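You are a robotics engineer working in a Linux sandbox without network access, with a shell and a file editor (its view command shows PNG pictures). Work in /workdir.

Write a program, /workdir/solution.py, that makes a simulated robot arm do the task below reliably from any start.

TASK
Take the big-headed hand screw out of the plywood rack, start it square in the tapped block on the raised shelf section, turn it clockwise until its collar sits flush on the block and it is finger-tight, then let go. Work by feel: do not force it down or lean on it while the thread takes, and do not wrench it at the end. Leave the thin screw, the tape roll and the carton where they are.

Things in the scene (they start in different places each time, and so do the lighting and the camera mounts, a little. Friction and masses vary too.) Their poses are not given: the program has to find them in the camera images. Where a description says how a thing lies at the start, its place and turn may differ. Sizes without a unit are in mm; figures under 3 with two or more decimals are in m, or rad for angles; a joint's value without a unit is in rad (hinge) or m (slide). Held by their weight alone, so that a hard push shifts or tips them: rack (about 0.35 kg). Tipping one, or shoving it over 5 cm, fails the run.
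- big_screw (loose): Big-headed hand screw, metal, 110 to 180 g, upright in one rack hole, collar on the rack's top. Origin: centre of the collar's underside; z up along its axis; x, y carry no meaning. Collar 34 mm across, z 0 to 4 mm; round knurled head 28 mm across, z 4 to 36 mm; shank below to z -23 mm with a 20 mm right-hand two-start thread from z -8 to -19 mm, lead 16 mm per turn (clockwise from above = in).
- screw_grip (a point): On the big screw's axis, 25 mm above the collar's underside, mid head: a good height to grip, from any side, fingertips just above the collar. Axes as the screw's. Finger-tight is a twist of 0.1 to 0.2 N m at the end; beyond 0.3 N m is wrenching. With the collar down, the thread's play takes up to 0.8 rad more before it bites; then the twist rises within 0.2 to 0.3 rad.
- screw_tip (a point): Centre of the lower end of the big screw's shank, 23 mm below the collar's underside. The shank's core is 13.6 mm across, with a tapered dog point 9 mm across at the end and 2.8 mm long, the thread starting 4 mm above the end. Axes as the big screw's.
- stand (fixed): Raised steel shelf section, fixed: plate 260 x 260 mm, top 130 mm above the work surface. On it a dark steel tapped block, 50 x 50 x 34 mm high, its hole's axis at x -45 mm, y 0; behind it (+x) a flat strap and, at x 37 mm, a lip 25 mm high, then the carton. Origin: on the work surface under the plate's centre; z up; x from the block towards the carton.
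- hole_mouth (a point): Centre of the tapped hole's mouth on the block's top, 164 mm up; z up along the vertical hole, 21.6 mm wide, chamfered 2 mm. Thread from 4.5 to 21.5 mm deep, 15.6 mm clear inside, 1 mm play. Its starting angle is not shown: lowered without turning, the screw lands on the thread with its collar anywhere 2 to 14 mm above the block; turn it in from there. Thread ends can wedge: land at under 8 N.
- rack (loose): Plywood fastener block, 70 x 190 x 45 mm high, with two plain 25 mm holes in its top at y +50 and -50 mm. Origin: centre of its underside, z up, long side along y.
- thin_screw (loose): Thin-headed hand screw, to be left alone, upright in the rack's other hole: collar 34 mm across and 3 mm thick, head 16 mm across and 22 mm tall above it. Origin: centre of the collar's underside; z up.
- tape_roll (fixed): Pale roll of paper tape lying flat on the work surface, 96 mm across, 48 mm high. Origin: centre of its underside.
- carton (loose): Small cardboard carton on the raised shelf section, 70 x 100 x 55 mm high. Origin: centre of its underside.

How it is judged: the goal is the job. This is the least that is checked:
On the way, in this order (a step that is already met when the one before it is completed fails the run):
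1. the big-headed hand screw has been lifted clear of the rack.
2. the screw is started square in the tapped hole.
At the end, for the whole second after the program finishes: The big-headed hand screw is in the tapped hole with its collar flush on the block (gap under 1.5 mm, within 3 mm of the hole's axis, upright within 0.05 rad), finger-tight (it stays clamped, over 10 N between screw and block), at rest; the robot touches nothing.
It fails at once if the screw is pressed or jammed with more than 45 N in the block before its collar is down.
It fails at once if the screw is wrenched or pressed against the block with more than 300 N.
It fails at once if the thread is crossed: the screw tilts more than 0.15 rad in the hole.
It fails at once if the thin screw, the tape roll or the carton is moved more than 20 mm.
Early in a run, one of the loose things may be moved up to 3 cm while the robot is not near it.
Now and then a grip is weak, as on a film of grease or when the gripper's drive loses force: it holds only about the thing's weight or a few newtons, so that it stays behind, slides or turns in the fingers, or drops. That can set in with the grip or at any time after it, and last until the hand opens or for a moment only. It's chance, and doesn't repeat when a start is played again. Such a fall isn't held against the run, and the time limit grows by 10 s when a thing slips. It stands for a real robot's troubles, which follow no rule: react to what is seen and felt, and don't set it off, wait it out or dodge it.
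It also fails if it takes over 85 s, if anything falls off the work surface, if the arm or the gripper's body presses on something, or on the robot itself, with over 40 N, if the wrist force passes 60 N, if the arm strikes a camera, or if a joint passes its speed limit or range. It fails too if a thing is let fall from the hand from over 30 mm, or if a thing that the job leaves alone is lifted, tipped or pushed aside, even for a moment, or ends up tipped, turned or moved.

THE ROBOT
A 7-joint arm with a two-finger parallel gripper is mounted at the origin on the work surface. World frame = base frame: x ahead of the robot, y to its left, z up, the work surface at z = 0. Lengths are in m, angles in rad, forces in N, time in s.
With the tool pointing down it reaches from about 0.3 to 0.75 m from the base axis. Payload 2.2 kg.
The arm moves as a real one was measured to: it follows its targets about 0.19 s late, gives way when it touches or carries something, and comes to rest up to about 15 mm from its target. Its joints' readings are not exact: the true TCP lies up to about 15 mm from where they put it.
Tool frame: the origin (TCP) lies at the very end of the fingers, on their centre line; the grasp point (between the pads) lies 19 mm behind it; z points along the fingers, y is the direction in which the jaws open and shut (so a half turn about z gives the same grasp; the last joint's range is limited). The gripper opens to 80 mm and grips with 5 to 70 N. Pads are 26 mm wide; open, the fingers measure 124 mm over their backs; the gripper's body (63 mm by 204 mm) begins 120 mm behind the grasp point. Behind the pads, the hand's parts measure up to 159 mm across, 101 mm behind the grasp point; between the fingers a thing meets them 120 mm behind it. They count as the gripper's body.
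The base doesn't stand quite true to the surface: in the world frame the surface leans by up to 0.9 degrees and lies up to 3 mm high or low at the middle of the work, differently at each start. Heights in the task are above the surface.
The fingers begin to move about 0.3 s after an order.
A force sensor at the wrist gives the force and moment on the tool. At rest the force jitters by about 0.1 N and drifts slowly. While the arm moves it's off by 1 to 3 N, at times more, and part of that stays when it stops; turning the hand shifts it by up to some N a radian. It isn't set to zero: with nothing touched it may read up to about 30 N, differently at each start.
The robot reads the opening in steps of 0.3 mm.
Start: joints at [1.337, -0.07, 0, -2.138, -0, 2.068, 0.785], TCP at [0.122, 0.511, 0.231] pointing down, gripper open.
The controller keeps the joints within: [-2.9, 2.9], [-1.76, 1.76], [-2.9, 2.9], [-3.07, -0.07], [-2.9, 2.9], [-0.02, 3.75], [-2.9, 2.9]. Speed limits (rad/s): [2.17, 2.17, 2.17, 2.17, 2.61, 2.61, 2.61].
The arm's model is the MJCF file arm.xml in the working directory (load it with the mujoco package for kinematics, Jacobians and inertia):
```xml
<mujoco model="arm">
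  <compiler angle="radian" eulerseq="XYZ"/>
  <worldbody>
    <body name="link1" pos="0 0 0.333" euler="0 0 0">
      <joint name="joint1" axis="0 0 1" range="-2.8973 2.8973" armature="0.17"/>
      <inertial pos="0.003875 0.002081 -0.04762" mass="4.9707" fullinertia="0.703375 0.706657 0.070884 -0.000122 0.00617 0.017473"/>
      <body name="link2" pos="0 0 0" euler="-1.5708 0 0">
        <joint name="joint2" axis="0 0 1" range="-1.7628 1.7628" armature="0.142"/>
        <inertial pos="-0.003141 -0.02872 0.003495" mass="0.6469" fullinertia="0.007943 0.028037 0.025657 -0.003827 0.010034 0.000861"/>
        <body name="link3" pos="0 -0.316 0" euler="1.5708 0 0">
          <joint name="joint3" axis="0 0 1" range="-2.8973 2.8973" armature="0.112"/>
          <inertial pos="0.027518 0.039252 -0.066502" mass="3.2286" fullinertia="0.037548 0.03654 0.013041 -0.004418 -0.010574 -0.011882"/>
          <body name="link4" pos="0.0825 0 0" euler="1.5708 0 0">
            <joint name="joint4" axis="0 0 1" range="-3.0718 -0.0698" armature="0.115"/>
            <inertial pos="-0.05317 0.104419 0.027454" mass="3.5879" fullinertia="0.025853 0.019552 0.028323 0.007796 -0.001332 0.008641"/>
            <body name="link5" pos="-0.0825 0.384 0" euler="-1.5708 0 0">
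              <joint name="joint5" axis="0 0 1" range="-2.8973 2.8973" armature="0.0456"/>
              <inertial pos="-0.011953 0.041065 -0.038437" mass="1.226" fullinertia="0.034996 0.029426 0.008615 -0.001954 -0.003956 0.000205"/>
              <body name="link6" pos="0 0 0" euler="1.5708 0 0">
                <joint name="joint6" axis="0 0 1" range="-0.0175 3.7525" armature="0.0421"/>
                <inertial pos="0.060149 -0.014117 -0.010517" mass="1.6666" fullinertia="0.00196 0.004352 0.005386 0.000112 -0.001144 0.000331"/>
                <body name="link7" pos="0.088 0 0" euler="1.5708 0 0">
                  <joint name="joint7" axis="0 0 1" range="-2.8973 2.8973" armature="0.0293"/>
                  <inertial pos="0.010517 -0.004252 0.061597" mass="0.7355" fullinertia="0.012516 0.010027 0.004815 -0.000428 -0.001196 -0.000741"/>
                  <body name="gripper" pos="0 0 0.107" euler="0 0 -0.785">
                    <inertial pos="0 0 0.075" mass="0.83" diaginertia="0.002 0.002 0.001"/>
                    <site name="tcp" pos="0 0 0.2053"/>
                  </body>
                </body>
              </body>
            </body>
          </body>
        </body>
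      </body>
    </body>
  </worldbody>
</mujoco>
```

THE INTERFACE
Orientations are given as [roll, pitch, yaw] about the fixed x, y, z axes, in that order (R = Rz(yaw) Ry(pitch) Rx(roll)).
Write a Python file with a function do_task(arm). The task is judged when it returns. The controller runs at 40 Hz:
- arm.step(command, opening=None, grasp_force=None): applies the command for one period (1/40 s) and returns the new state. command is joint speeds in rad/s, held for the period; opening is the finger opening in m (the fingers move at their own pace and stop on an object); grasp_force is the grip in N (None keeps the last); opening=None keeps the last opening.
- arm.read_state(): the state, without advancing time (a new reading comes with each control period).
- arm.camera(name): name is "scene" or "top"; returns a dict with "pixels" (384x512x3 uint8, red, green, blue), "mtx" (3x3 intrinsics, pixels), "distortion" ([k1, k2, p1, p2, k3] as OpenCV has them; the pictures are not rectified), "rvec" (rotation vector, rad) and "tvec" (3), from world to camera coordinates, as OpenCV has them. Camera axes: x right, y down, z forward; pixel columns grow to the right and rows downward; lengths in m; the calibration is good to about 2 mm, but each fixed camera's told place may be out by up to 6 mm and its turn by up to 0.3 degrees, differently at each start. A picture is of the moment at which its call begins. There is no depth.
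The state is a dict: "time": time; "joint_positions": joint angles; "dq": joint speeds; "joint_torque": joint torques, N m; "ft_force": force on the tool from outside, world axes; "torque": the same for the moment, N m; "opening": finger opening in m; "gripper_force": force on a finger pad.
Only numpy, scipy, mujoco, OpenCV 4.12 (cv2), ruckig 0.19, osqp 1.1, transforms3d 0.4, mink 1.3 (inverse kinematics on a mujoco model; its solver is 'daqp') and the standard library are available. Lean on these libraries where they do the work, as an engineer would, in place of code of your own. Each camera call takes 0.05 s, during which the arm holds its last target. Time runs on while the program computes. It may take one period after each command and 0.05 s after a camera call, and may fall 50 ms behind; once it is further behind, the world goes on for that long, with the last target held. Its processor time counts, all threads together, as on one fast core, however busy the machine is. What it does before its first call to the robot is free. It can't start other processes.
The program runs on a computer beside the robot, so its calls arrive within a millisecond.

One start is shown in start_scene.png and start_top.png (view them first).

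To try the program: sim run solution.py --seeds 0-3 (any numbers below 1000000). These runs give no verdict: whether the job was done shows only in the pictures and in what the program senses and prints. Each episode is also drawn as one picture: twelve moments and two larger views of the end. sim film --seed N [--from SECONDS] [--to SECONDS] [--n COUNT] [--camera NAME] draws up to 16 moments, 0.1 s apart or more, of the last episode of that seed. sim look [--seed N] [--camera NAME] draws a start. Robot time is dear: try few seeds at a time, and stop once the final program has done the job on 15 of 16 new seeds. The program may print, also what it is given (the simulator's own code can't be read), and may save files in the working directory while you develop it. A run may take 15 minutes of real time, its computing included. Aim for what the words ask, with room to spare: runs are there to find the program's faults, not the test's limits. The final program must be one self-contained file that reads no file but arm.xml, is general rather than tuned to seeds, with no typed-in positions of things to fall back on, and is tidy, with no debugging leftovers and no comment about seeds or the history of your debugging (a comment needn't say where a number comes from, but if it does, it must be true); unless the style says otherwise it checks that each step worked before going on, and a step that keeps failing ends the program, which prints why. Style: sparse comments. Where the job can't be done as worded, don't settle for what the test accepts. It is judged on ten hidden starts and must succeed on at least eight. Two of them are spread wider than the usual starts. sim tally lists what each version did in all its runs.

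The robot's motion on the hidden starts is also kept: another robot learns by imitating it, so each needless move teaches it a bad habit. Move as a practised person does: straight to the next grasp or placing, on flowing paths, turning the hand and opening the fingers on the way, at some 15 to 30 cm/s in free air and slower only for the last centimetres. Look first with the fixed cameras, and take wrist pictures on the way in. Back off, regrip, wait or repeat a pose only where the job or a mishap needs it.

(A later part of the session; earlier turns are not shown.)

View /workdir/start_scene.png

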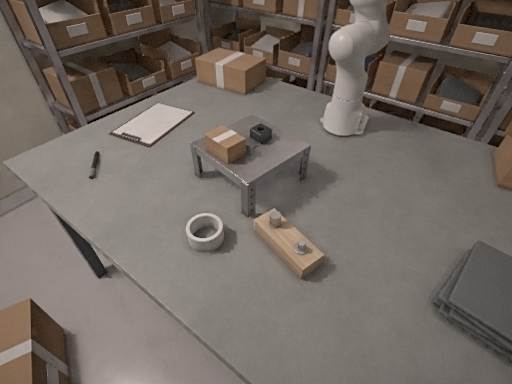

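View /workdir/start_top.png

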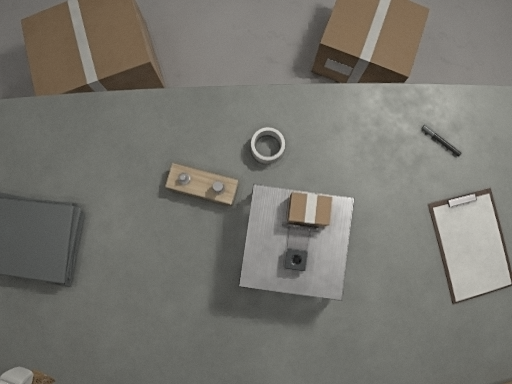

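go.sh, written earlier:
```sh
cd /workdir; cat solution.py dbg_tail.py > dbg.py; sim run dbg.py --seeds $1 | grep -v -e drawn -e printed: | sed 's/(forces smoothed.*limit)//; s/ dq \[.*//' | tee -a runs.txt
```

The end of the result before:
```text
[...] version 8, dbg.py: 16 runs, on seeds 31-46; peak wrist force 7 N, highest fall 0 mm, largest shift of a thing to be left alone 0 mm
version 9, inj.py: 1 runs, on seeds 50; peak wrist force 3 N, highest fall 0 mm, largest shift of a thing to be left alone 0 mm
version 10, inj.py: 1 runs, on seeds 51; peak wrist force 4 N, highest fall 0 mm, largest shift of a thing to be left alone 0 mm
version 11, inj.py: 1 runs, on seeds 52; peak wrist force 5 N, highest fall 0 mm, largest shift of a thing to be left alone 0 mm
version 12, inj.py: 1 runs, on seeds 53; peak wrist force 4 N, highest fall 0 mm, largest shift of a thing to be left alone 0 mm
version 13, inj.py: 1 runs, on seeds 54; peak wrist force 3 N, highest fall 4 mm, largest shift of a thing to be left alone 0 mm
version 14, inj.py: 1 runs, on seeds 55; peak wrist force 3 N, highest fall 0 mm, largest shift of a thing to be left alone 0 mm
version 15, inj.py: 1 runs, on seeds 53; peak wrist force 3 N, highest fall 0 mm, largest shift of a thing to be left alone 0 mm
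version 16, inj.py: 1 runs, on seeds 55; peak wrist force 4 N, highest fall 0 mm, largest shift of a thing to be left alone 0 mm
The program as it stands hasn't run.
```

```bash
cd /workdir && sed -n 326,465p solution.py
```

```text
    def feel(self, press, spin=0.0, feed=0.0, sweep=(0, 0)):
        """One period in contact: rest on the work with press newtons and give way sideways."""
        side = np.linalg.norm(self.force[:2])
        give = self.force[:2] * max(0, 1 - 0.6 / max(side, 1e-6))
        velocity = np.r_[np.clip(0.004 * give, -0.015, 0.015) + sweep,
                         np.clip(0.0035 * (self.force[2] - press), -0.012, 0.03) - feed, spin]
        self.reference[:2] += velocity[:2] * DT
        if side > 1.0:
            self.reference[:2] += 0.3 * (self.tcp[:2] - self.reference[:2])
        self.drive(velocity * DT, np.r_[self.reference[:2] - self.tcp[:2], 0, 0], velocity)

    def unload(self):
        """Relax the arm's spring, so that the hand does not sink when it stops pressing."""
        self.drive(np.r_[np.clip(self.force, -5, 5) / 900, 0], np.zeros(4), np.zeros(4))

    def shoot(self, name):
        shot = self.arm.camera(name)
        self.sense(self.arm.read_state())
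        return View(name, shot)

    def within(self, seconds):
        end = self.time + seconds
        while self.time < end:
            yield


# ---------------------------------------------------------------- where things are

class Survey:
    """Least-squares estimate of the rack and the block together with the errors of the joint readings,
    both cameras and the surface. Seeing the hand in the same pictures as the things cancels those errors."""

    # Unknowns: joint offsets; per camera its place, turn and exposure lag; surface height and slope; rack; block.
    CAMERA, SURFACE, RACK, BLOCK = {"top": 7, "scene": 14}, 21, 24, 26
    SPREAD = np.r_[[0.002] * 7, ([0.003] * 3 + [0.002] * 3 + [0.008]) * 2, 0.002, 0.006, 0.006, [0.02] * 4]

    def __init__(self, robot):
        self.robot = robot
        self.rows, self.values = [], []
        self.x = np.zeros(len(self.SPREAD))
        top, scene = robot.shoot("top"), robot.shoot("scene")
        self.eye = scene.eye
        self.rack = find_rack(top)
        self.block = find_block(top, self.rack)
        if self.rack.score < 0.3 or self.block.score < 0.25:
            raise Failure("cannot find the rack and the tapped block in the top picture")
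        self.screws = rank_screws(top, self.rack)
        # The plate and the room that the carton may take, either of which can hide part of the rack.
        self.shelf = [(box(size) + at) @ rot_z(self.block.yaw).T + self.block.top for size, at in (
            ([0.27, 0.27, 0.02], [0.045, 0, -0.034]), ([0.08, 0.19, 0.055], [0.13, 0, 0.021]))]
        self.rack_at_first, self.rack_moved = {}, np.zeros(3)
        for view in (top, scene):
            self.rack_at_first[view.name] = self.add_thing(view, view.red, RACK_TOP, self.rack, self.RACK, self.shelf)
            self.add_thing(view, view.dark, BLOCK_SIZE, self.block, self.BLOCK)

    def camera_rows(self, view, point):
        rows, at = np.zeros((3, len(self.x))), self.CAMERA[view.name]
        rows[:, at:at + 6] = np.c_[np.eye(3), np.cross(np.eye(3), point - view.eye).T]
        return rows

    def thing_rows(self, point, at):
        rows = np.zeros((3, len(self.x)))
        rows[:2, at:at + 2] = np.eye(2)
        rows[:, self.SURFACE:self.SURFACE + 3] = [[0, -point[2], 0], [0, 0, -point[2]], [1, point[0] - 0.55, point[1]]]
        return rows

    def add(self, rows, values, covariance):
        whiten = np.linalg.inv(np.linalg.cholesky(covariance))
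        self.rows.append(whiten @ rows)
        self.values.append(whiten @ values)
        A, y = np.vstack(self.rows), np.hstack(self.values)
        weight = np.ones(len(y))
        for _ in range(5):
            self.x = np.linalg.solve(A.T * weight @ A + np.diag(self.SPREAD ** -2), A.T @ (weight * y))
            weight = 1 / (1 + (A @ self.x - y) ** 2 / 4)

    def add_thing(self, view, field, size, guess, at, hidden=()):
        fit = fit_box(view, field, size, guess, 8, hidden=hidden)
        if fit.score > 0.2:
            J = view.jacobian(guess.top)
            rows = self.camera_rows(view, guess.top) + self.thing_rows(guess.top, at)
            self.add(J @ rows, J @ (fit.top - guess.top), 0.3 ** 2 * np.eye(2))
        return fit

    def look(self, name, holding):
        """Take a picture of the moving hand: of its wrist cap from the top, of its fingers from the side."""
        robot = self.robot
        q, dq, gap = robot.q, robot.state["dq"], robot.gap
        view = robot.shoot(name)
        tcp, R, _ = robot.kinematics(q)
        data = robot.data
        if name == "top":
            cap = WRIST_CAP @ data.xmat[6].reshape(3, 3).T + data.xpos[6]
            point, body, outline = cap.mean(0), 6, view.outline([cap])
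            field, reach, least, noise = view.dark, 8, 60, 0.18
        else:
            fingers = [(FINGER + [0, gap / 2, 0]) * [1, side, 1] for side in (1, -1)]
            covers = [box([0.03, 0.045, 0.03]) + [0, side * (gap / 2 + 0.018), -0.082] for side in (1, -1)]
            covers.append(box([0.063, 0.204, 0.06]) - 0.139 * UP)
            if holding:
                covers.append(cylinder(0.022, GRIP_HEIGHT, GRIP_HEIGHT - 0.036))
            point, body = tcp - 0.035 * R[:, 2], 8
            outline = view.outline([part @ R.T + tcp for part in fingers], [part @ R.T + tcp for part in covers])
            field, reach, least, noise = -view.blue, 4, 18, 0.35
        rows, J = self.camera_rows(view, point), np.zeros((3, 7))
        mujoco.mj_jac(robot.model, data, J, None, point, body)
        lag = self.CAMERA[name] + 6
        rows[:, :7], rows[:, lag] = J, -J @ dq
        rows = view.jacobian(point) @ rows
        score, shift = match(field, outline, reach, 0.5, rows @ self.x)
        normals = outline[1]
        if score > 0.5 and len(normals) >= least:
            support = normals.T @ normals / len(normals) + 0.001 * np.eye(2)
            blur = 0.004 * rows[:, lag]
            self.add(rows, shift, noise ** 2 * np.linalg.inv(support) + np.outer(blur, blur))
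        if not holding:
            self.follow_rack(view, tcp, R)

    def follow_rack(self, view, tcp, R):
        """Notice it if the rack has been moved since the first pictures."""
        joints = self.robot.data.xpos
        hidden = self.shelf + [box([0.07, 0.21, 0.09]) @ R.T + tcp + 0.13 * UP,
                               box([0.035, self.robot.gap + 0.09, 0.14]) @ R.T + tcp]
        hidden += [np.vstack([joints[i] + cylinder(0.17, -0.08, 0.09) for i in link])
                   for link in ((4, 5), (5, 7), (7, 8))]
        first = self.rack_at_first[view.name]
        guess = Fit(0, first.top + self.rack_moved * [1, 1, 0], first.yaw + self.rack_moved[2])
        face = [box(RACK_TOP) @ rot_z(guess.yaw).T + guess.top]
        if first.score < 0.3 or len(view.outline(face, hidden)[0]) < 0.7 * len(view.outline(face)[0]):
            return
        fit = fit_box(view, view.red, RACK_TOP, guess, 0, hidden=hidden)
        if fit.score < 0.75 * first.score:
            fit = fit_box(view, view.red, RACK_TOP, guess, 15, np.arange(-2, 3) * 0.08, hidden)
        if np.linalg.norm(fit.top - guess.top) > 0.003:
            fit = fit_box(view, view.red, RACK_TOP, fit, 1, np.arange(-2, 3) * 0.02, hidden)
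        changed = np.linalg.norm(fit.top - guess.top) > 0.003
        if changed and fit.score > 0.75 * first.score and np.linalg.norm(fit.top - first.top) < 0.04:
            self.rack_moved = np.r_[(fit.top - first.top)[:2], fit.yaw - first.yaw]

    def aim(self, point, at):
```

```bash
cd /workdir && python - <<'E'
s=open('solution.py').read()
old="""        changed = np.linalg.norm(fit.top - guess.top) > 0.003
        if changed and fit.score > 0.75 * first.score and np.linalg.norm(fit.top - first.top) < 0.04:
            self.rack_moved = np.r_[(fit.top - first.top)[:2], fit.yaw - first.yaw]
"""
new="""        changed, distance = np.linalg.norm(fit.top - guess.top) > 0.003, np.linalg.norm(fit.top - first.top)
        if changed and fit.score > 0.75 * first.score and distance < 0.04:
            self.rack_moved = np.r_[(fit.top - first.top)[:2], fit.yaw - first.yaw] * (distance > 0.003)
"""
assert old in s
open('solution.py','w').write(s.replace(old,new))
E
awk 'length>120' solution.py; sim run solution.py --seeds 100-107
```

```text
seed 100: ran (18.94 s, 0.12 s of it while the program computed)
  peaks (forces smoothed over 0.04 s; joint_speed as a share of its limit): {'wrist_N': 3.57, 'joint_speed': 0.61}
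  printed:
    The screw is in, finger-tight.
seed 101: ran (16.45 s, 0.12 s of it while the program computed)
  peaks (forces smoothed over 0.04 s; joint_speed as a share of its limit): {'wrist_N': 4.24, 'joint_speed': 0.61}
  printed:
    The screw is in, finger-tight.
seed 102: ran (18.3 s, 0.12 s of it while the program computed)
  peaks (forces smoothed over 0.04 s; joint_speed as a share of its limit): {'wrist_N': 3.67, 'joint_speed': 0.59}
  printed:
    The screw is in, finger-tight.
seed 103: ran (18.4 s, 0.12 s of it while the program computed)
  peaks (forces smoothed over 0.04 s; joint_speed as a share of its limit): {'wrist_N': 3.44, 'joint_speed': 0.6}
  printed:
    The screw is in, finger-tight.
seed 104: ran (19.82 s, 0.12 s of it while the program computed)
  peaks (forces smoothed over 0.04 s; joint_speed as a share of its limit): {'wrist_N': 3.38, 'joint_speed': 0.62}
  printed:
    The screw is in, finger-tight.
seed 105: ran (18.89 s, 0.12 s of it while the program computed)
  peaks (forces smoothed over 0.04 s; joint_speed as a share of its limit): {'wrist_N': 2.97, 'joint_speed': 0.62}
  printed:
    The screw is in, finger-tight.
seed 106: ran (17.07 s, 0.12 s of it while the program computed)
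  peaks (forces smoothed over 0.04 s; joint_speed as a share of its limit): {'wrist_N': 3.14, 'joint_speed': 0.61}
  printed:
    The screw bit without the collar being felt to seat; easing back and turning it in again.
    The screw is in, finger-tight.
seed 107: ran (17.84 s, 0.12 s of it while the program computed)
  peaks (forces smoothed over 0.04 s; joint_speed as a share of its limit): {'wrist_N': 3.23, 'joint_speed': 0.61}
  printed:
    The screw is in, finger-tight.
seed 100 drawn, picture: /workdir/pics/film_101_100.png
seed 101 drawn, picture: /workdir/pics/film_101_101.png
seed 102 drawn, picture: /workdir/pics/film_101_102.png
seed 103 drawn, picture: /workdir/pics/film_101_103.png
seed 104 drawn, picture: /workdir/pics/film_101_104.png
seed 105 drawn, picture: /workdir/pics/film_101_105.png
seed 106 drawn, picture: /workdir/pics/film_101_106.png
seed 107 drawn, picture: /workdir/pics/film_101_107.png
8 run
```

```bash
cd /workdir && sim run solution.py --seeds 108-115; sim tally | tail -3
```

View /workdir/pics/film_101_106.png

```text
seed 108: ran (21.19 s, 0.14 s of it while the program computed)
  peaks (forces smoothed over 0.04 s; joint_speed as a share of its limit): {'wrist_N': 5.59, 'joint_speed': 0.6}
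  printed:
    The screw is in, finger-tight.
seed 109: ran (16.96 s, 0.13 s of it while the program computed)
  peaks (forces smoothed over 0.04 s; joint_speed as a share of its limit): {'wrist_N': 3.38, 'joint_speed': 0.6}
  printed:
    The screw is in, finger-tight.
seed 110: ran (17.63 s, 0.13 s of it while the program computed)
  peaks (forces smoothed over 0.04 s; joint_speed as a share of its limit): {'wrist_N': 4.14, 'joint_speed': 0.62}
  printed:
    The screw is in, finger-tight.
seed 111: ran (18.26 s, 0.13 s of it while the program computed)
  peaks (forces smoothed over 0.04 s; joint_speed as a share of its limit): {'wrist_N': 3.35, 'joint_speed': 0.61}
  printed:
    The screw is in, finger-tight.
seed 112: ran (26.64 s, 0.12 s of it while the program computed)
  peaks (forces smoothed over 0.04 s; joint_speed as a share of its limit): {'wrist_N': 4.63, 'joint_speed': 0.61}
  printed:
    The screw slips in the fingers; gripping again.
    The screw is in, finger-tight.
seed 113: ran (18.12 s, 0.12 s of it while the program computed)
  peaks (forces smoothed over 0.04 s; joint_speed as a share of its limit): {'wrist_N': 3.08, 'joint_speed': 0.6}
  printed:
    The screw is in, finger-tight.
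seed 114: ran (16.62 s, 0.12 s of it while the program computed)
  peaks (forces smoothed over 0.04 s; joint_speed as a share of its limit): {'wrist_N': 3.27, 'joint_speed': 0.6}
  printed:
    The screw is in, finger-tight.
seed 115: ran (19.08 s, 0.13 s of it while the program computed)
  peaks (forces smoothed over 0.04 s; joint_speed as a share of its limit): {'wrist_N': 3.44, 'joint_speed': 0.6}
  printed:
    The screw is in, finger-tight.
seed 108 drawn, picture: /workdir/pics/film_109_108.png
seed 109 drawn, picture: /workdir/pics/film_109_109.png
seed 110 drawn, picture: /workdir/pics/film_109_110.png
seed 111 drawn, picture: /workdir/pics/film_109_111.png
seed 112 drawn, picture: /workdir/pics/film_109_112.png
seed 113 drawn, picture: /workdir/pics/film_109_113.png
seed 114 drawn, picture: /workdir/pics/film_109_114.png
seed 115 drawn, picture: /workdir/pics/film_109_115.png
8 run
version 15, inj.py: 1 runs, on seeds 53; peak wrist force 3 N, highest fall 0 mm, largest shift of a thing to be left alone 0 mm
version 16, inj.py: 1 runs, on seeds 55; peak wrist force 4 N, highest fall 0 mm, largest shift of a thing to be left alone 0 mm
version 17, solution.py as it stands: 16 runs, on seeds 100-115; peak wrist force 6 N, highest fall 0 mm, largest shift of a thing to be left alone 0 mm
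```

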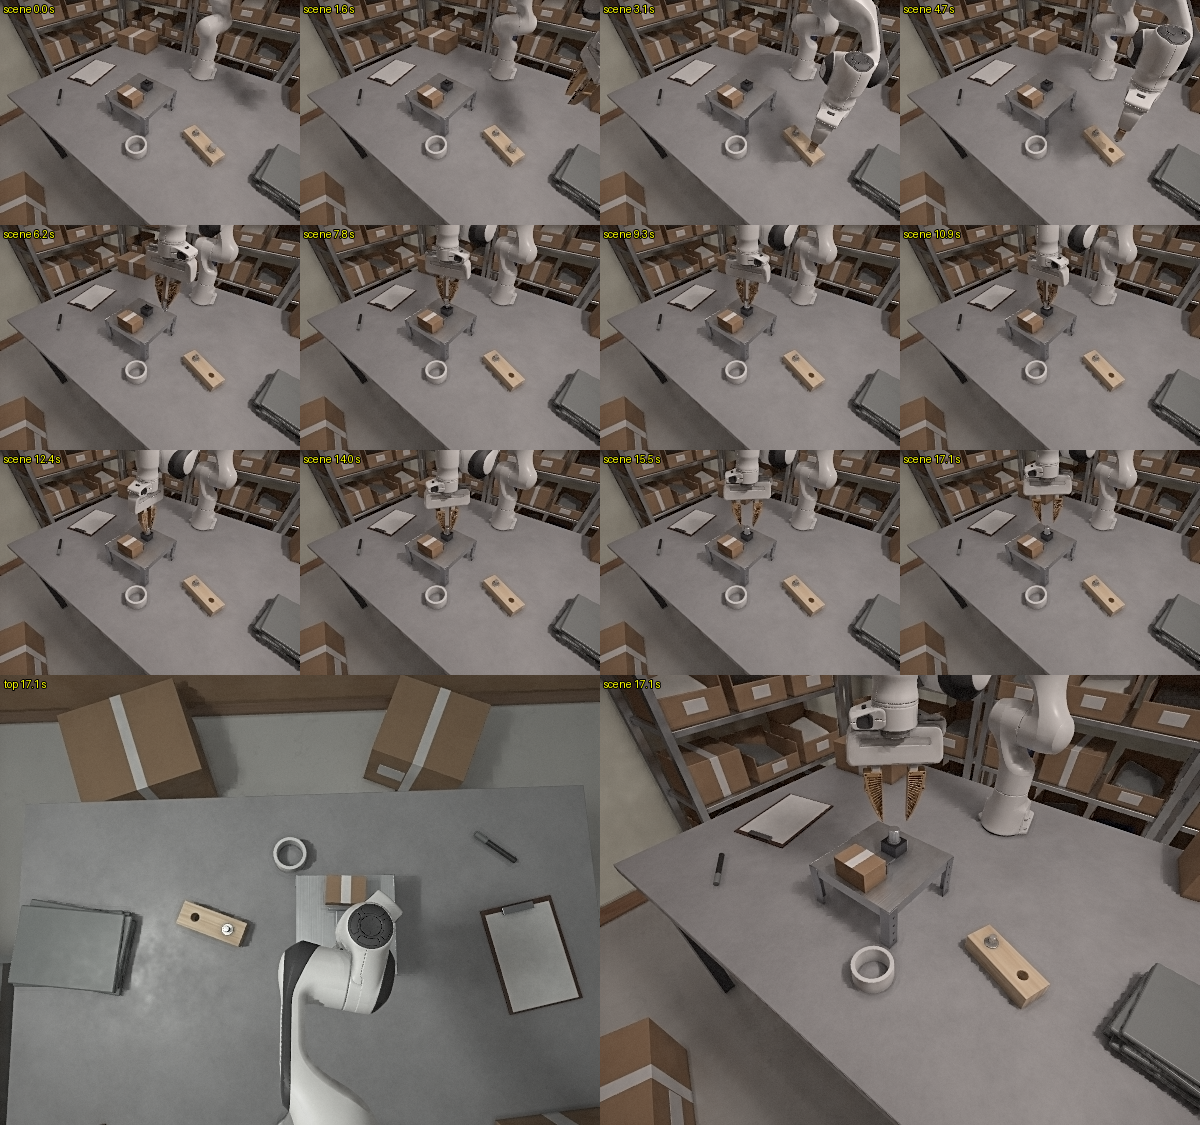

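```bash
cd /workdir && mkdir -p ends && cp pics/film_101_10?.png pics/film_109_1??.png ends/ && cat crop.py; cat go.sh; cat dbg_tail.py; python - <<'E'
import cv2,glob,numpy as np
t=[]
for f in sorted(glob.glob('ends/*.png'),key=lambda f:f[-7:]):
    im=cv2.imread(f)[675:,600:]
    c=cv2.resize(im[60:280,170:430],None,fx=1.8,fy=1.8,interpolation=cv2.INTER_CUBIC)
    cv2.putText(c,f[-7:-4],(5,22),0,0.8,(0,255,255),2);t.append(c)
cv2.imwrite('m.png',np.vstack([np.hstack(t[i:i+4]) for i in range(0,16,4)]))
E
```

View /workdir/m.png

```text
import pickle,sys,numpy as np,cv2
from solution import *
tiles=[]
for nm in sys.argv[1:]:
    L,S=pickle.load(open('log/'+nm+'.pkl','rb')); sc=[s for s in S if s[0]=='scene']; c=[s for s in sc if s[3]=='carry']
    row=[]
    for n,st,sh,ph in [c[i] for i in np.linspace(0,len(c)-1,5).astype(int)]+[sc[-1]]:
        l=min(L,key=lambda l:abs(l['time']-st['time'])); v=View(n,sh); uv=v.project(l['pose'][:3]-[0,0,.055 if ph=='' else 0])[0]
        row.append(cv2.resize(cv2.getRectSubPix(sh['pixels'],(50,50),tuple(uv))[...,::-1],None,fx=6,fy=6,interpolation=cv2.INTER_CUBIC))
    tiles.append(np.hstack(row))
cv2.imwrite('m.png',np.vstack(tiles))
cd /workdir; cat solution.py dbg_tail.py > dbg.py; sim run dbg.py --seeds $1 | grep -v -e drawn -e printed: | sed 's/(forces smoothed.*limit)//; s/ dq \[.*//' | tee -a runs.txt

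import pickle, sys
_L=[];_S=[];_ph=['']; _J=[]
def _wrap(n):
    f=getattr(Job,n)
    def g(self,*a,**k):
        old=_ph[0]; _ph[0]=n; _J[:]=[self]; r=f(self,*a,**k); rb=self.robot; sv=self.survey
        if n not in 'let_go': print('%5.2f %-11s %-9s gap %.1f gf %.0f q7 %.2f depth %.1f  dxy'%(rb.time,n,r,rb.gap*1e3,rb.state['gripper_force'],rb.q[6],self.depth()*1e3),((rb.tcp-(sv.mouth() if rb.tcp[2]>.15 else sv.screw()))[:2]*1e3).round(1),'F',rb.force.round(1),'moved %s'%sv.rack_moved.round(3) if sv.rack_moved.any() else '')
        _ph[0]=old; return r
    setattr(Job,n,g)
for _n in 'reach_screw carry land turn regrip let_go search withdraw unwind rescue'.split():
    if hasattr(Job,_n): _wrap(_n)
_d=Robot.drive
def _drive(self,*a,**k):
    _d(self,*a,**k)
    _L.append(dict(self.state,ph=_ph[0],pose=self.pose,ref=self.reference.copy(),F=self.force.copy(),tw=self.twist_reading-self.twist_zero.at(self.yaw),sent=self.sent.copy(),yaw=self.yaw))
Robot.drive=_drive
_do=do_task
class _A:
    def __init__(s,a): s.a=a; s.step=a.step; s.read_state=a.read_state
    def camera(s,n):
        st=s.a.read_state(); c=s.a.camera(n); _S.append((n,st,c,_ph[0])); return c
def do_task(arm):
    a=_A(arm); _do(a); a.camera('scene'); a.camera('top')
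    sv=_J[0].survey; name='%.3f_%.3f'%tuple(sv.block.top[:2]); print(name, 'dq',(sv.x[:7]*1e3).round(1))
    lg=[l for l in _L if l['ph']=='let_go']; tn=[l for l in _L if l['ph']=='turn']
    if lg and tn:
        z=np.mean([l['tw'] for l in lg if l['gripper_force']<1][2:8]); tw=np.convolve([l['tw'] for l in tn[-30:]+lg[:10]],[1/3]*3,'valid')
        print('TWIST peak %.3f zero %.3f true %.3f'%(tw.max(),z,tw.max()-z),'maxF',np.abs([l['F'] for l in _L if l['ph'] in('land','turn')]).max(0).round(1),'sunk %.1f plateau %.2f'%(_J[0].track[-1][1]*1e3,_J[0].lately(.45)[0]*1e3))
    wk=[l['time'] for i,l in enumerate(_L) if l['ph'] in('carry','land','turn','search') and l['gripper_force']<18]
    if wk: print('WEAK',wk[0],wk[-1],len(wk))
    pickle.dump((_L,_S),open('log/'+name+'.pkl','wb'))
```

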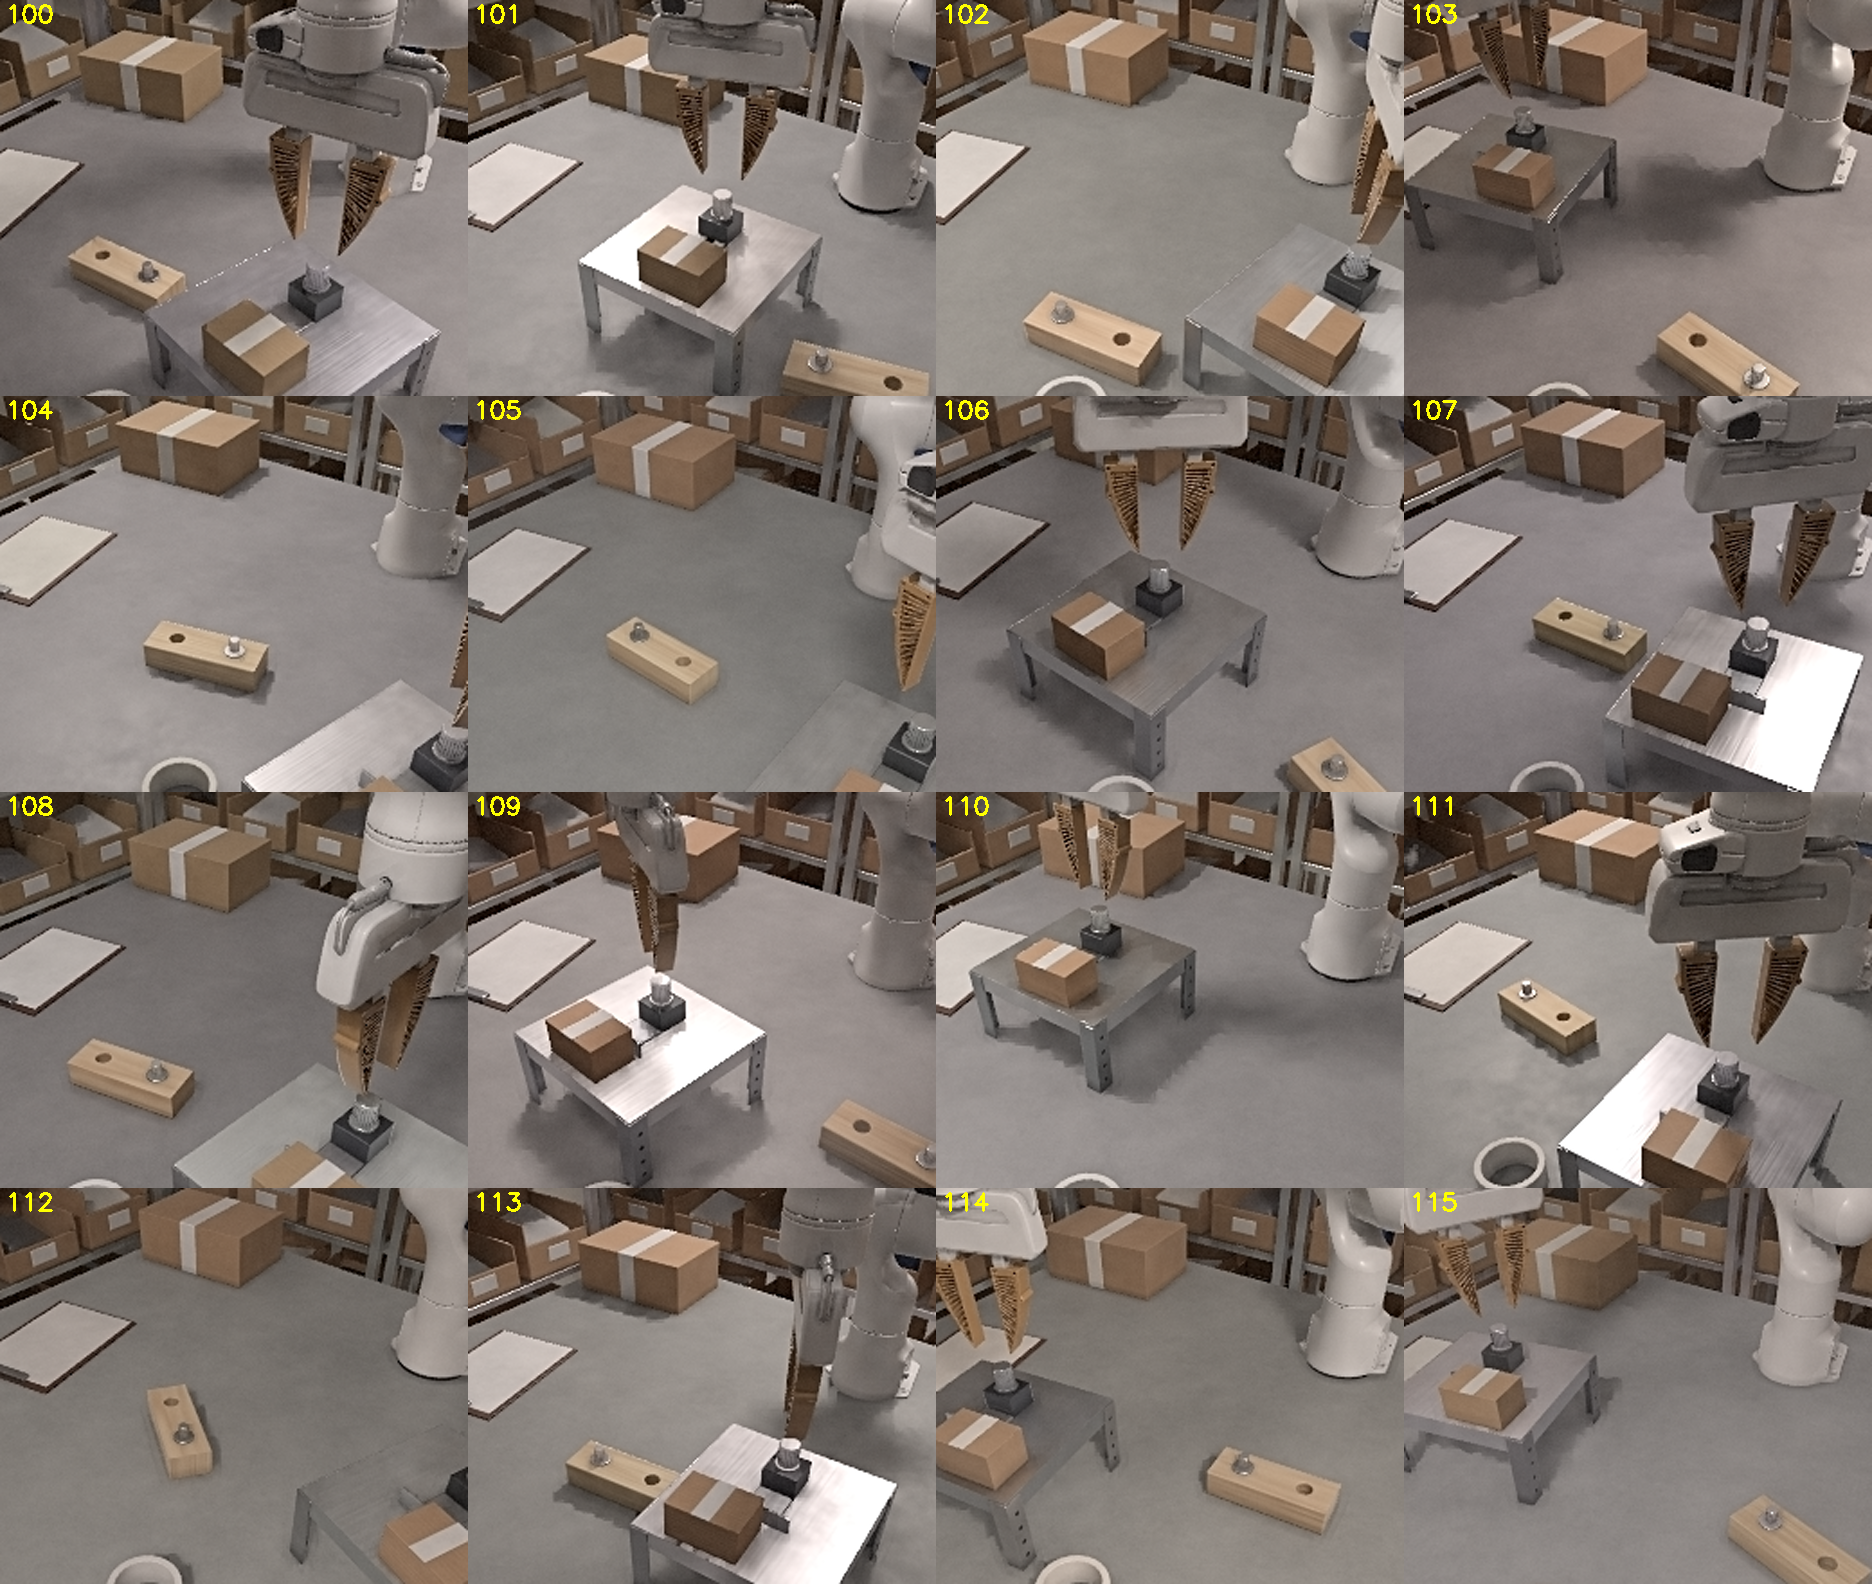

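View /workdir/ends/film_109_112.png

```bash
cd /workdir && sh go.sh 106; cat tl.py
```

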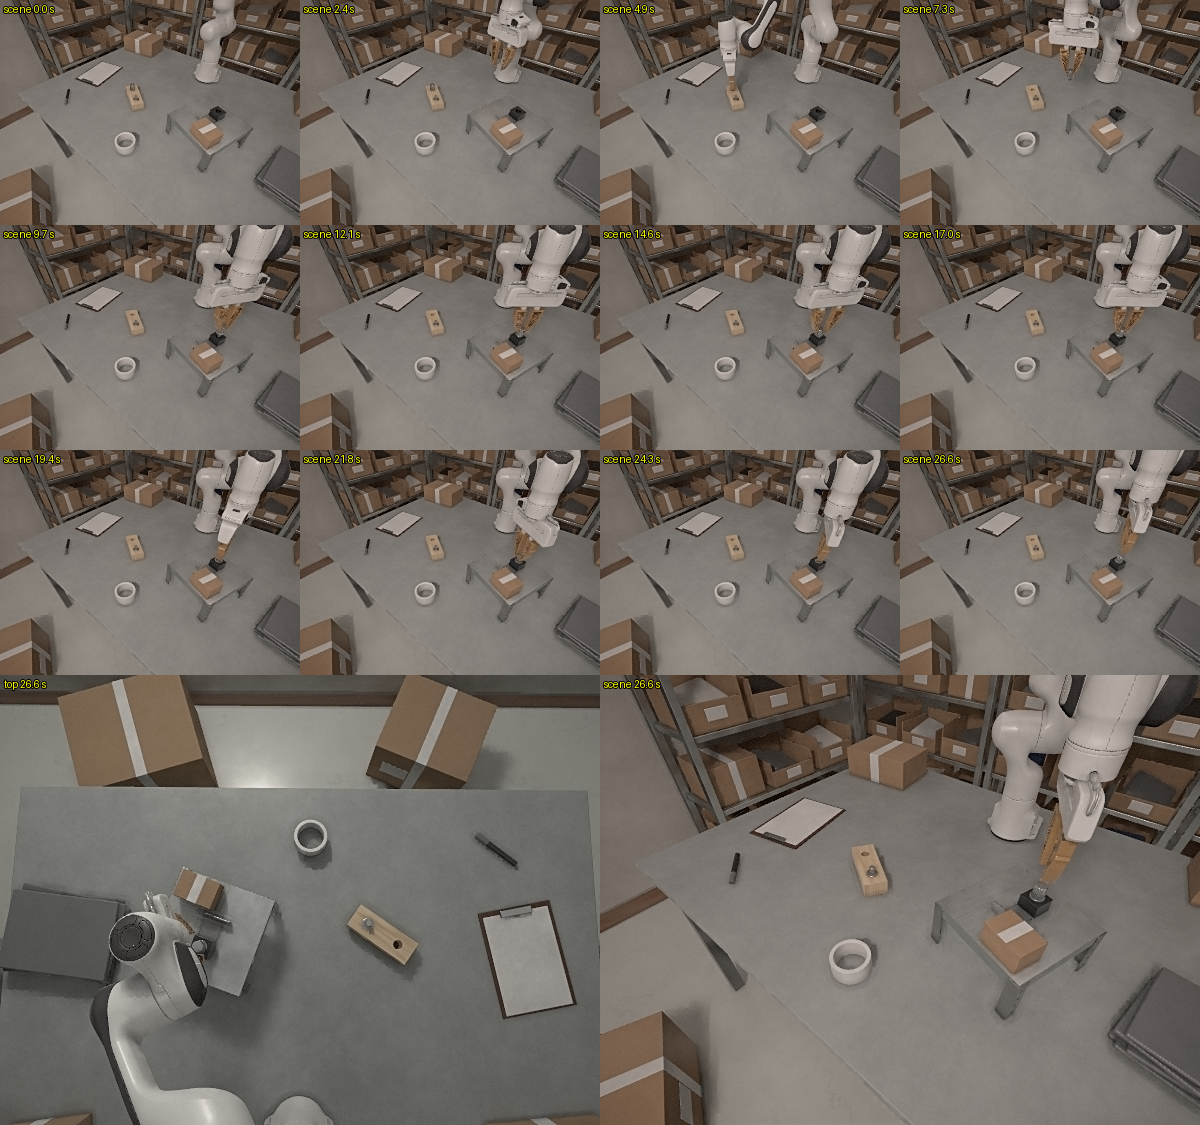

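```text
seed 106: ran (17.17 s, 0.12 s of it while the program computed)
  peaks : {'wrist_N': 3.14, 'joint_speed': 0.61}
     3.98 reach_screw True      gap 25.2 gf 30 q7 -0.32 depth 140.3  dxy [ 0.5 -0.3] F [-0.1 -0.2 -0.3] 
     7.38 carry       True      gap 25.2 gf 30 q7 -2.81 depth -7.2  dxy [-1.1 -0.1] F [ 0.1  0.4 -0. ] 
     9.65 land        True      gap 25.2 gf 30 q7 -2.81 depth 15.8  dxy [ 0.  -0.6] F [-0.2  0.3  2.1] 
    10.12 turn        tight     gap 25.2 gf 30 q7 -2.67 depth 16.5  dxy [ 0.2 -0.6] F [-0.2 -0.4  2.8] 
    The screw bit without the collar being felt to seat; easing back and turning it in again.
    10.43 unwind      None      gap 25.2 gf 30 q7 -2.78 depth 16.5  dxy [ 0.2 -0.5] F [-0.1 -1.2  0.1] 
    14.53 turn        tight     gap 25.2 gf 30 q7 -0.21 depth 25.3  dxy [-0.2 -0.4] F [-0.5 -0.1  2.7] 
    The screw is in, finger-tight.
    0.495_-0.110
    TWIST peak 0.169 zero -0.007 true 0.176 maxF [1.2 1.6 4.4] sunk 9.5 plateau 0.03
1 run
import pickle,sys,numpy as np
np.set_printoptions(precision=1,suppress=True,linewidth=220)
L,S=pickle.load(open('log/'+sys.argv[1]+'.pkl','rb')); a,b,n=float(sys.argv[2]),float(sys.argv[3]),int(sys.argv[4])
L=[l for l in L if a<=l['time']<=b]
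for i in range(0,len(L)-n+1,n):
    c=L[i:i+n]; l=c[-1]; m=lambda k:np.mean([x[k] for x in c],0)
    print('%.2f %-6s'%(l['time'],l['ph'][:6]),l['pose'][:3]*1e3,'q7 %.2f w %.2f'%(l['pose'][3],l['dq'][6]),m('F'),'tw %.3f t7 %.2f e7 %.1f gap %.1f gf %.1f'%(m('tw'),m('joint_torque')[6],1e3*(l['sent'][6]-l['pose'][3]),l['opening']*1e3,l['gripper_force']))
```

```bash
cd /workdir && python tl.py 0.495_-0.110 9.5 11.2 2; python - <<'E'
import cv2,numpy as np
t=[]
for f,c in (('film_109_112',(1038,898)),('film_101_106',(894,842))):
    t.append(cv2.resize(cv2.getRectSubPix(cv2.imread('ends/%s.png'%f),(70,70),c),None,fx=8,fy=8,interpolation=cv2.INTER_CUBIC))
cv2.imwrite('m.png',np.hstack(t))
E
```

View /workdir/m.png

```text
9.53 land   [ 494.8 -106.9  178.8] q7 -2.81 w 0.00 [-0.1  0.4  1.7] tw 0.009 t7 -0.35 e7 -11.8 gap 25.2 gf 30.0
9.57 land   [ 494.8 -107.   178.8] q7 -2.81 w 0.00 [-0.2  0.4  2. ] tw 0.006 t7 -0.34 e7 -10.9 gap 25.2 gf 30.0
9.62 land   [ 494.8 -107.   178.8] q7 -2.81 w -0.00 [-0.2  0.4  2. ] tw 0.013 t7 -0.39 e7 -10.6 gap 25.2 gf 30.0
9.68 turn   [ 494.8 -106.9  178.8] q7 -2.81 w -0.00 [-0.2  0.2  2.1] tw 0.007 t7 -0.37 e7 4.4 gap 25.2 gf 30.0
9.72 turn   [ 494.9 -106.9  178.7] q7 -2.81 w -0.00 [-0.2  0.   2. ] tw 0.013 t7 -0.42 e7 38.1 gap 25.2 gf 30.0
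9.78 turn   [ 494.9 -106.9  178.7] q7 -2.81 w 0.00 [-0.3  0.   2. ] tw -0.000 t7 0.19 e7 69.9 gap 25.2 gf 30.0
9.82 turn   [ 494.9 -106.9  178.6] q7 -2.81 w 0.18 [-0.2  0.1  2. ] tw 0.021 t7 0.61 e7 95.8 gap 25.2 gf 30.0
9.88 turn   [ 494.9 -106.9  178.5] q7 -2.79 w 0.32 [0.  0.  1.9] tw 0.024 t7 0.50 e7 117.6 gap 25.2 gf 30.0
9.93 turn   [ 494.9 -106.9  178.4] q7 -2.77 w 0.43 [-0.1 -0.3  2.2] tw 0.039 t7 0.48 e7 138.6 gap 25.2 gf 30.0
9.97 turn   [ 494.9 -106.9  178.3] q7 -2.75 w 0.53 [-0.1 -0.5  2.4] tw 0.062 t7 0.50 e7 159.4 gap 25.2 gf 30.0
10.03 turn   [ 494.9 -106.9  178.2] q7 -2.72 w 0.63 [-0.2 -0.4  2.6] tw 0.088 t7 0.57 e7 94.1 gap 25.2 gf 30.0
10.07 turn   [ 495.  -106.9  178.2] q7 -2.69 w 0.55 [-0.1 -0.4  2.5] tw 0.124 t7 0.40 e7 49.0 gap 25.2 gf 30.0
10.12 turn   [ 495.  -106.9  178.1] q7 -2.67 w 0.13 [-0.1 -0.4  2.8] tw 0.143 t7 0.23 e7 34.5 gap 25.2 gf 30.0
10.18 unwind [ 495.  -106.9  178.1] q7 -2.67 w 0.02 [-0.3 -0.4  2.7] tw 0.121 t7 0.47 e7 -65.8 gap 25.2 gf 30.0
10.22 unwind [ 495.  -106.9  178.1] q7 -2.67 w -0.05 [-0.3 -0.5  2.6] tw 0.100 t7 0.01 e7 -138.9 gap 25.2 gf 30.0
10.28 unwind [ 495.  -106.8  178.1] q7 -2.69 w -0.61 [-0.4 -0.8  2.5] tw 0.017 t7 -0.74 e7 -147.4 gap 25.2 gf 30.0
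10.32 unwind [ 495.  -106.8  178.1] q7 -2.72 w -0.74 [-0.5 -0.6  1.9] tw 0.007 t7 -0.44 e7 -119.0 gap 25.2 gf 30.0
10.38 unwind [ 495.  -106.8  178.1] q7 -2.76 w -0.62 [-0.5 -1.   1. ] tw -0.009 t7 -0.22 e7 -80.7 gap 25.2 gf 30.0
10.43 unwind [ 495.  -106.8  178.1] q7 -2.78 w -0.42 [-0.1 -1.2  0.3] tw -0.008 t7 -0.29 e7 -48.6 gap 25.2 gf 30.0
10.47 turn   [ 495.  -106.8  178. ] q7 -2.80 w -0.22 [-0.2 -1.1 -0.1] tw -0.007 t7 -0.27 e7 18.1 gap 25.2 gf 30.0
10.53 turn   [ 495.  -106.8  178.1] q7 -2.80 w -0.00 [-0.2 -0.8 -0.2] tw -0.027 t7 -0.12 e7 60.0 gap 25.2 gf 30.0
10.57 turn   [ 494.9 -106.9  177.8] q7 -2.80 w 0.13 [-0.2 -0.4  0.3] tw 0.012 t7 0.54 e7 85.2 gap 25.2 gf 30.0
10.62 turn   [ 494.8 -106.9  177.2] q7 -2.79 w 0.31 [0.1 0.  0.5] tw 0.010 t7 0.54 e7 106.0 gap 25.2 gf 30.0
10.68 turn   [ 494.6 -106.9  176.1] q7 -2.77 w 0.41 [0.3 0.2 0.5] tw 0.001 t7 0.45 e7 125.2 gap 25.2 gf 30.0
10.72 turn   [ 494.3 -106.8  174.8] q7 -2.75 w 0.51 [0.5 0.  0.5] tw -0.001 t7 0.43 e7 144.6 gap 25.2 gf 30.0
10.78 turn   [ 494.3 -106.8  173.5] q7 -2.72 w 0.60 [ 0.6 -0.3  1.5] tw 0.013 t7 0.46 e7 164.0 gap 25.2 gf 30.0
10.82 turn   [ 494.6 -107.   173.5] q7 -2.69 w 0.70 [-0.1 -0.7  2.4] tw 0.005 t7 0.49 e7 183.7 gap 25.2 gf 30.0
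10.88 turn   [ 494.7 -107.1  173.4] q7 -2.65 w 0.81 [-0.  -1.   2.1] tw 0.003 t7 0.41 e7 203.4 gap 25.2 gf 30.0
10.93 turn   [ 494.8 -107.   173.4] q7 -2.61 w 0.91 [-0.1 -0.7  1.6] tw 0.006 t7 0.44 e7 223.0 gap 25.2 gf 30.0
10.97 turn   [ 494.8 -107.1  173.2] q7 -2.56 w 1.01 [-0.1 -0.6  1.2] tw 0.010 t7 0.42 e7 242.5 gap 25.2 gf 30.0
11.03 turn   [ 494.8 -107.1  173.1] q7 -2.51 w 1.11 [-0.3 -0.3  1.6] tw 0.003 t7 0.36 e7 244.8 gap 25.2 gf 30.0
11.07 turn   [ 494.8 -107.1  172.9] q7 -2.45 w 1.16 [-0.6 -0.1  2.1] tw 0.006 t7 0.43 e7 242.6 gap 25.2 gf 30.0
11.12 turn   [ 494.9 -107.1  172.8] q7 -2.39 w 1.14 [-1.   0.4  2.3] tw 0.007 t7 0.29 e7 239.9 gap 25.2 gf 30.0
11.18 turn   [ 494.9 -107.1  172.6] q7 -2.34 w 1.13 [-0.6  1.2  2.6] tw 0.015 t7 0.38 e7 238.9 gap 25.2 gf 30.0
```

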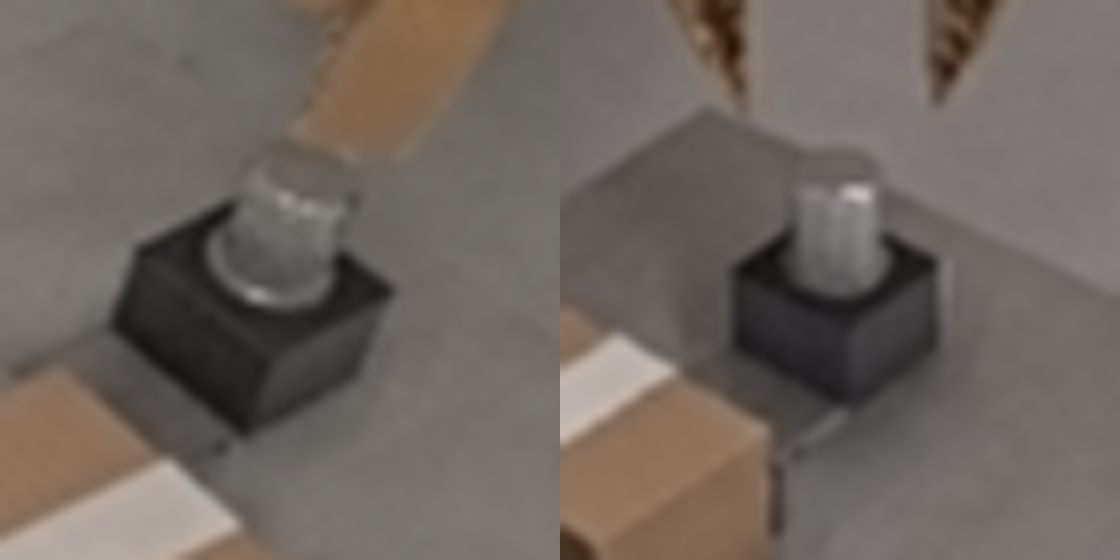

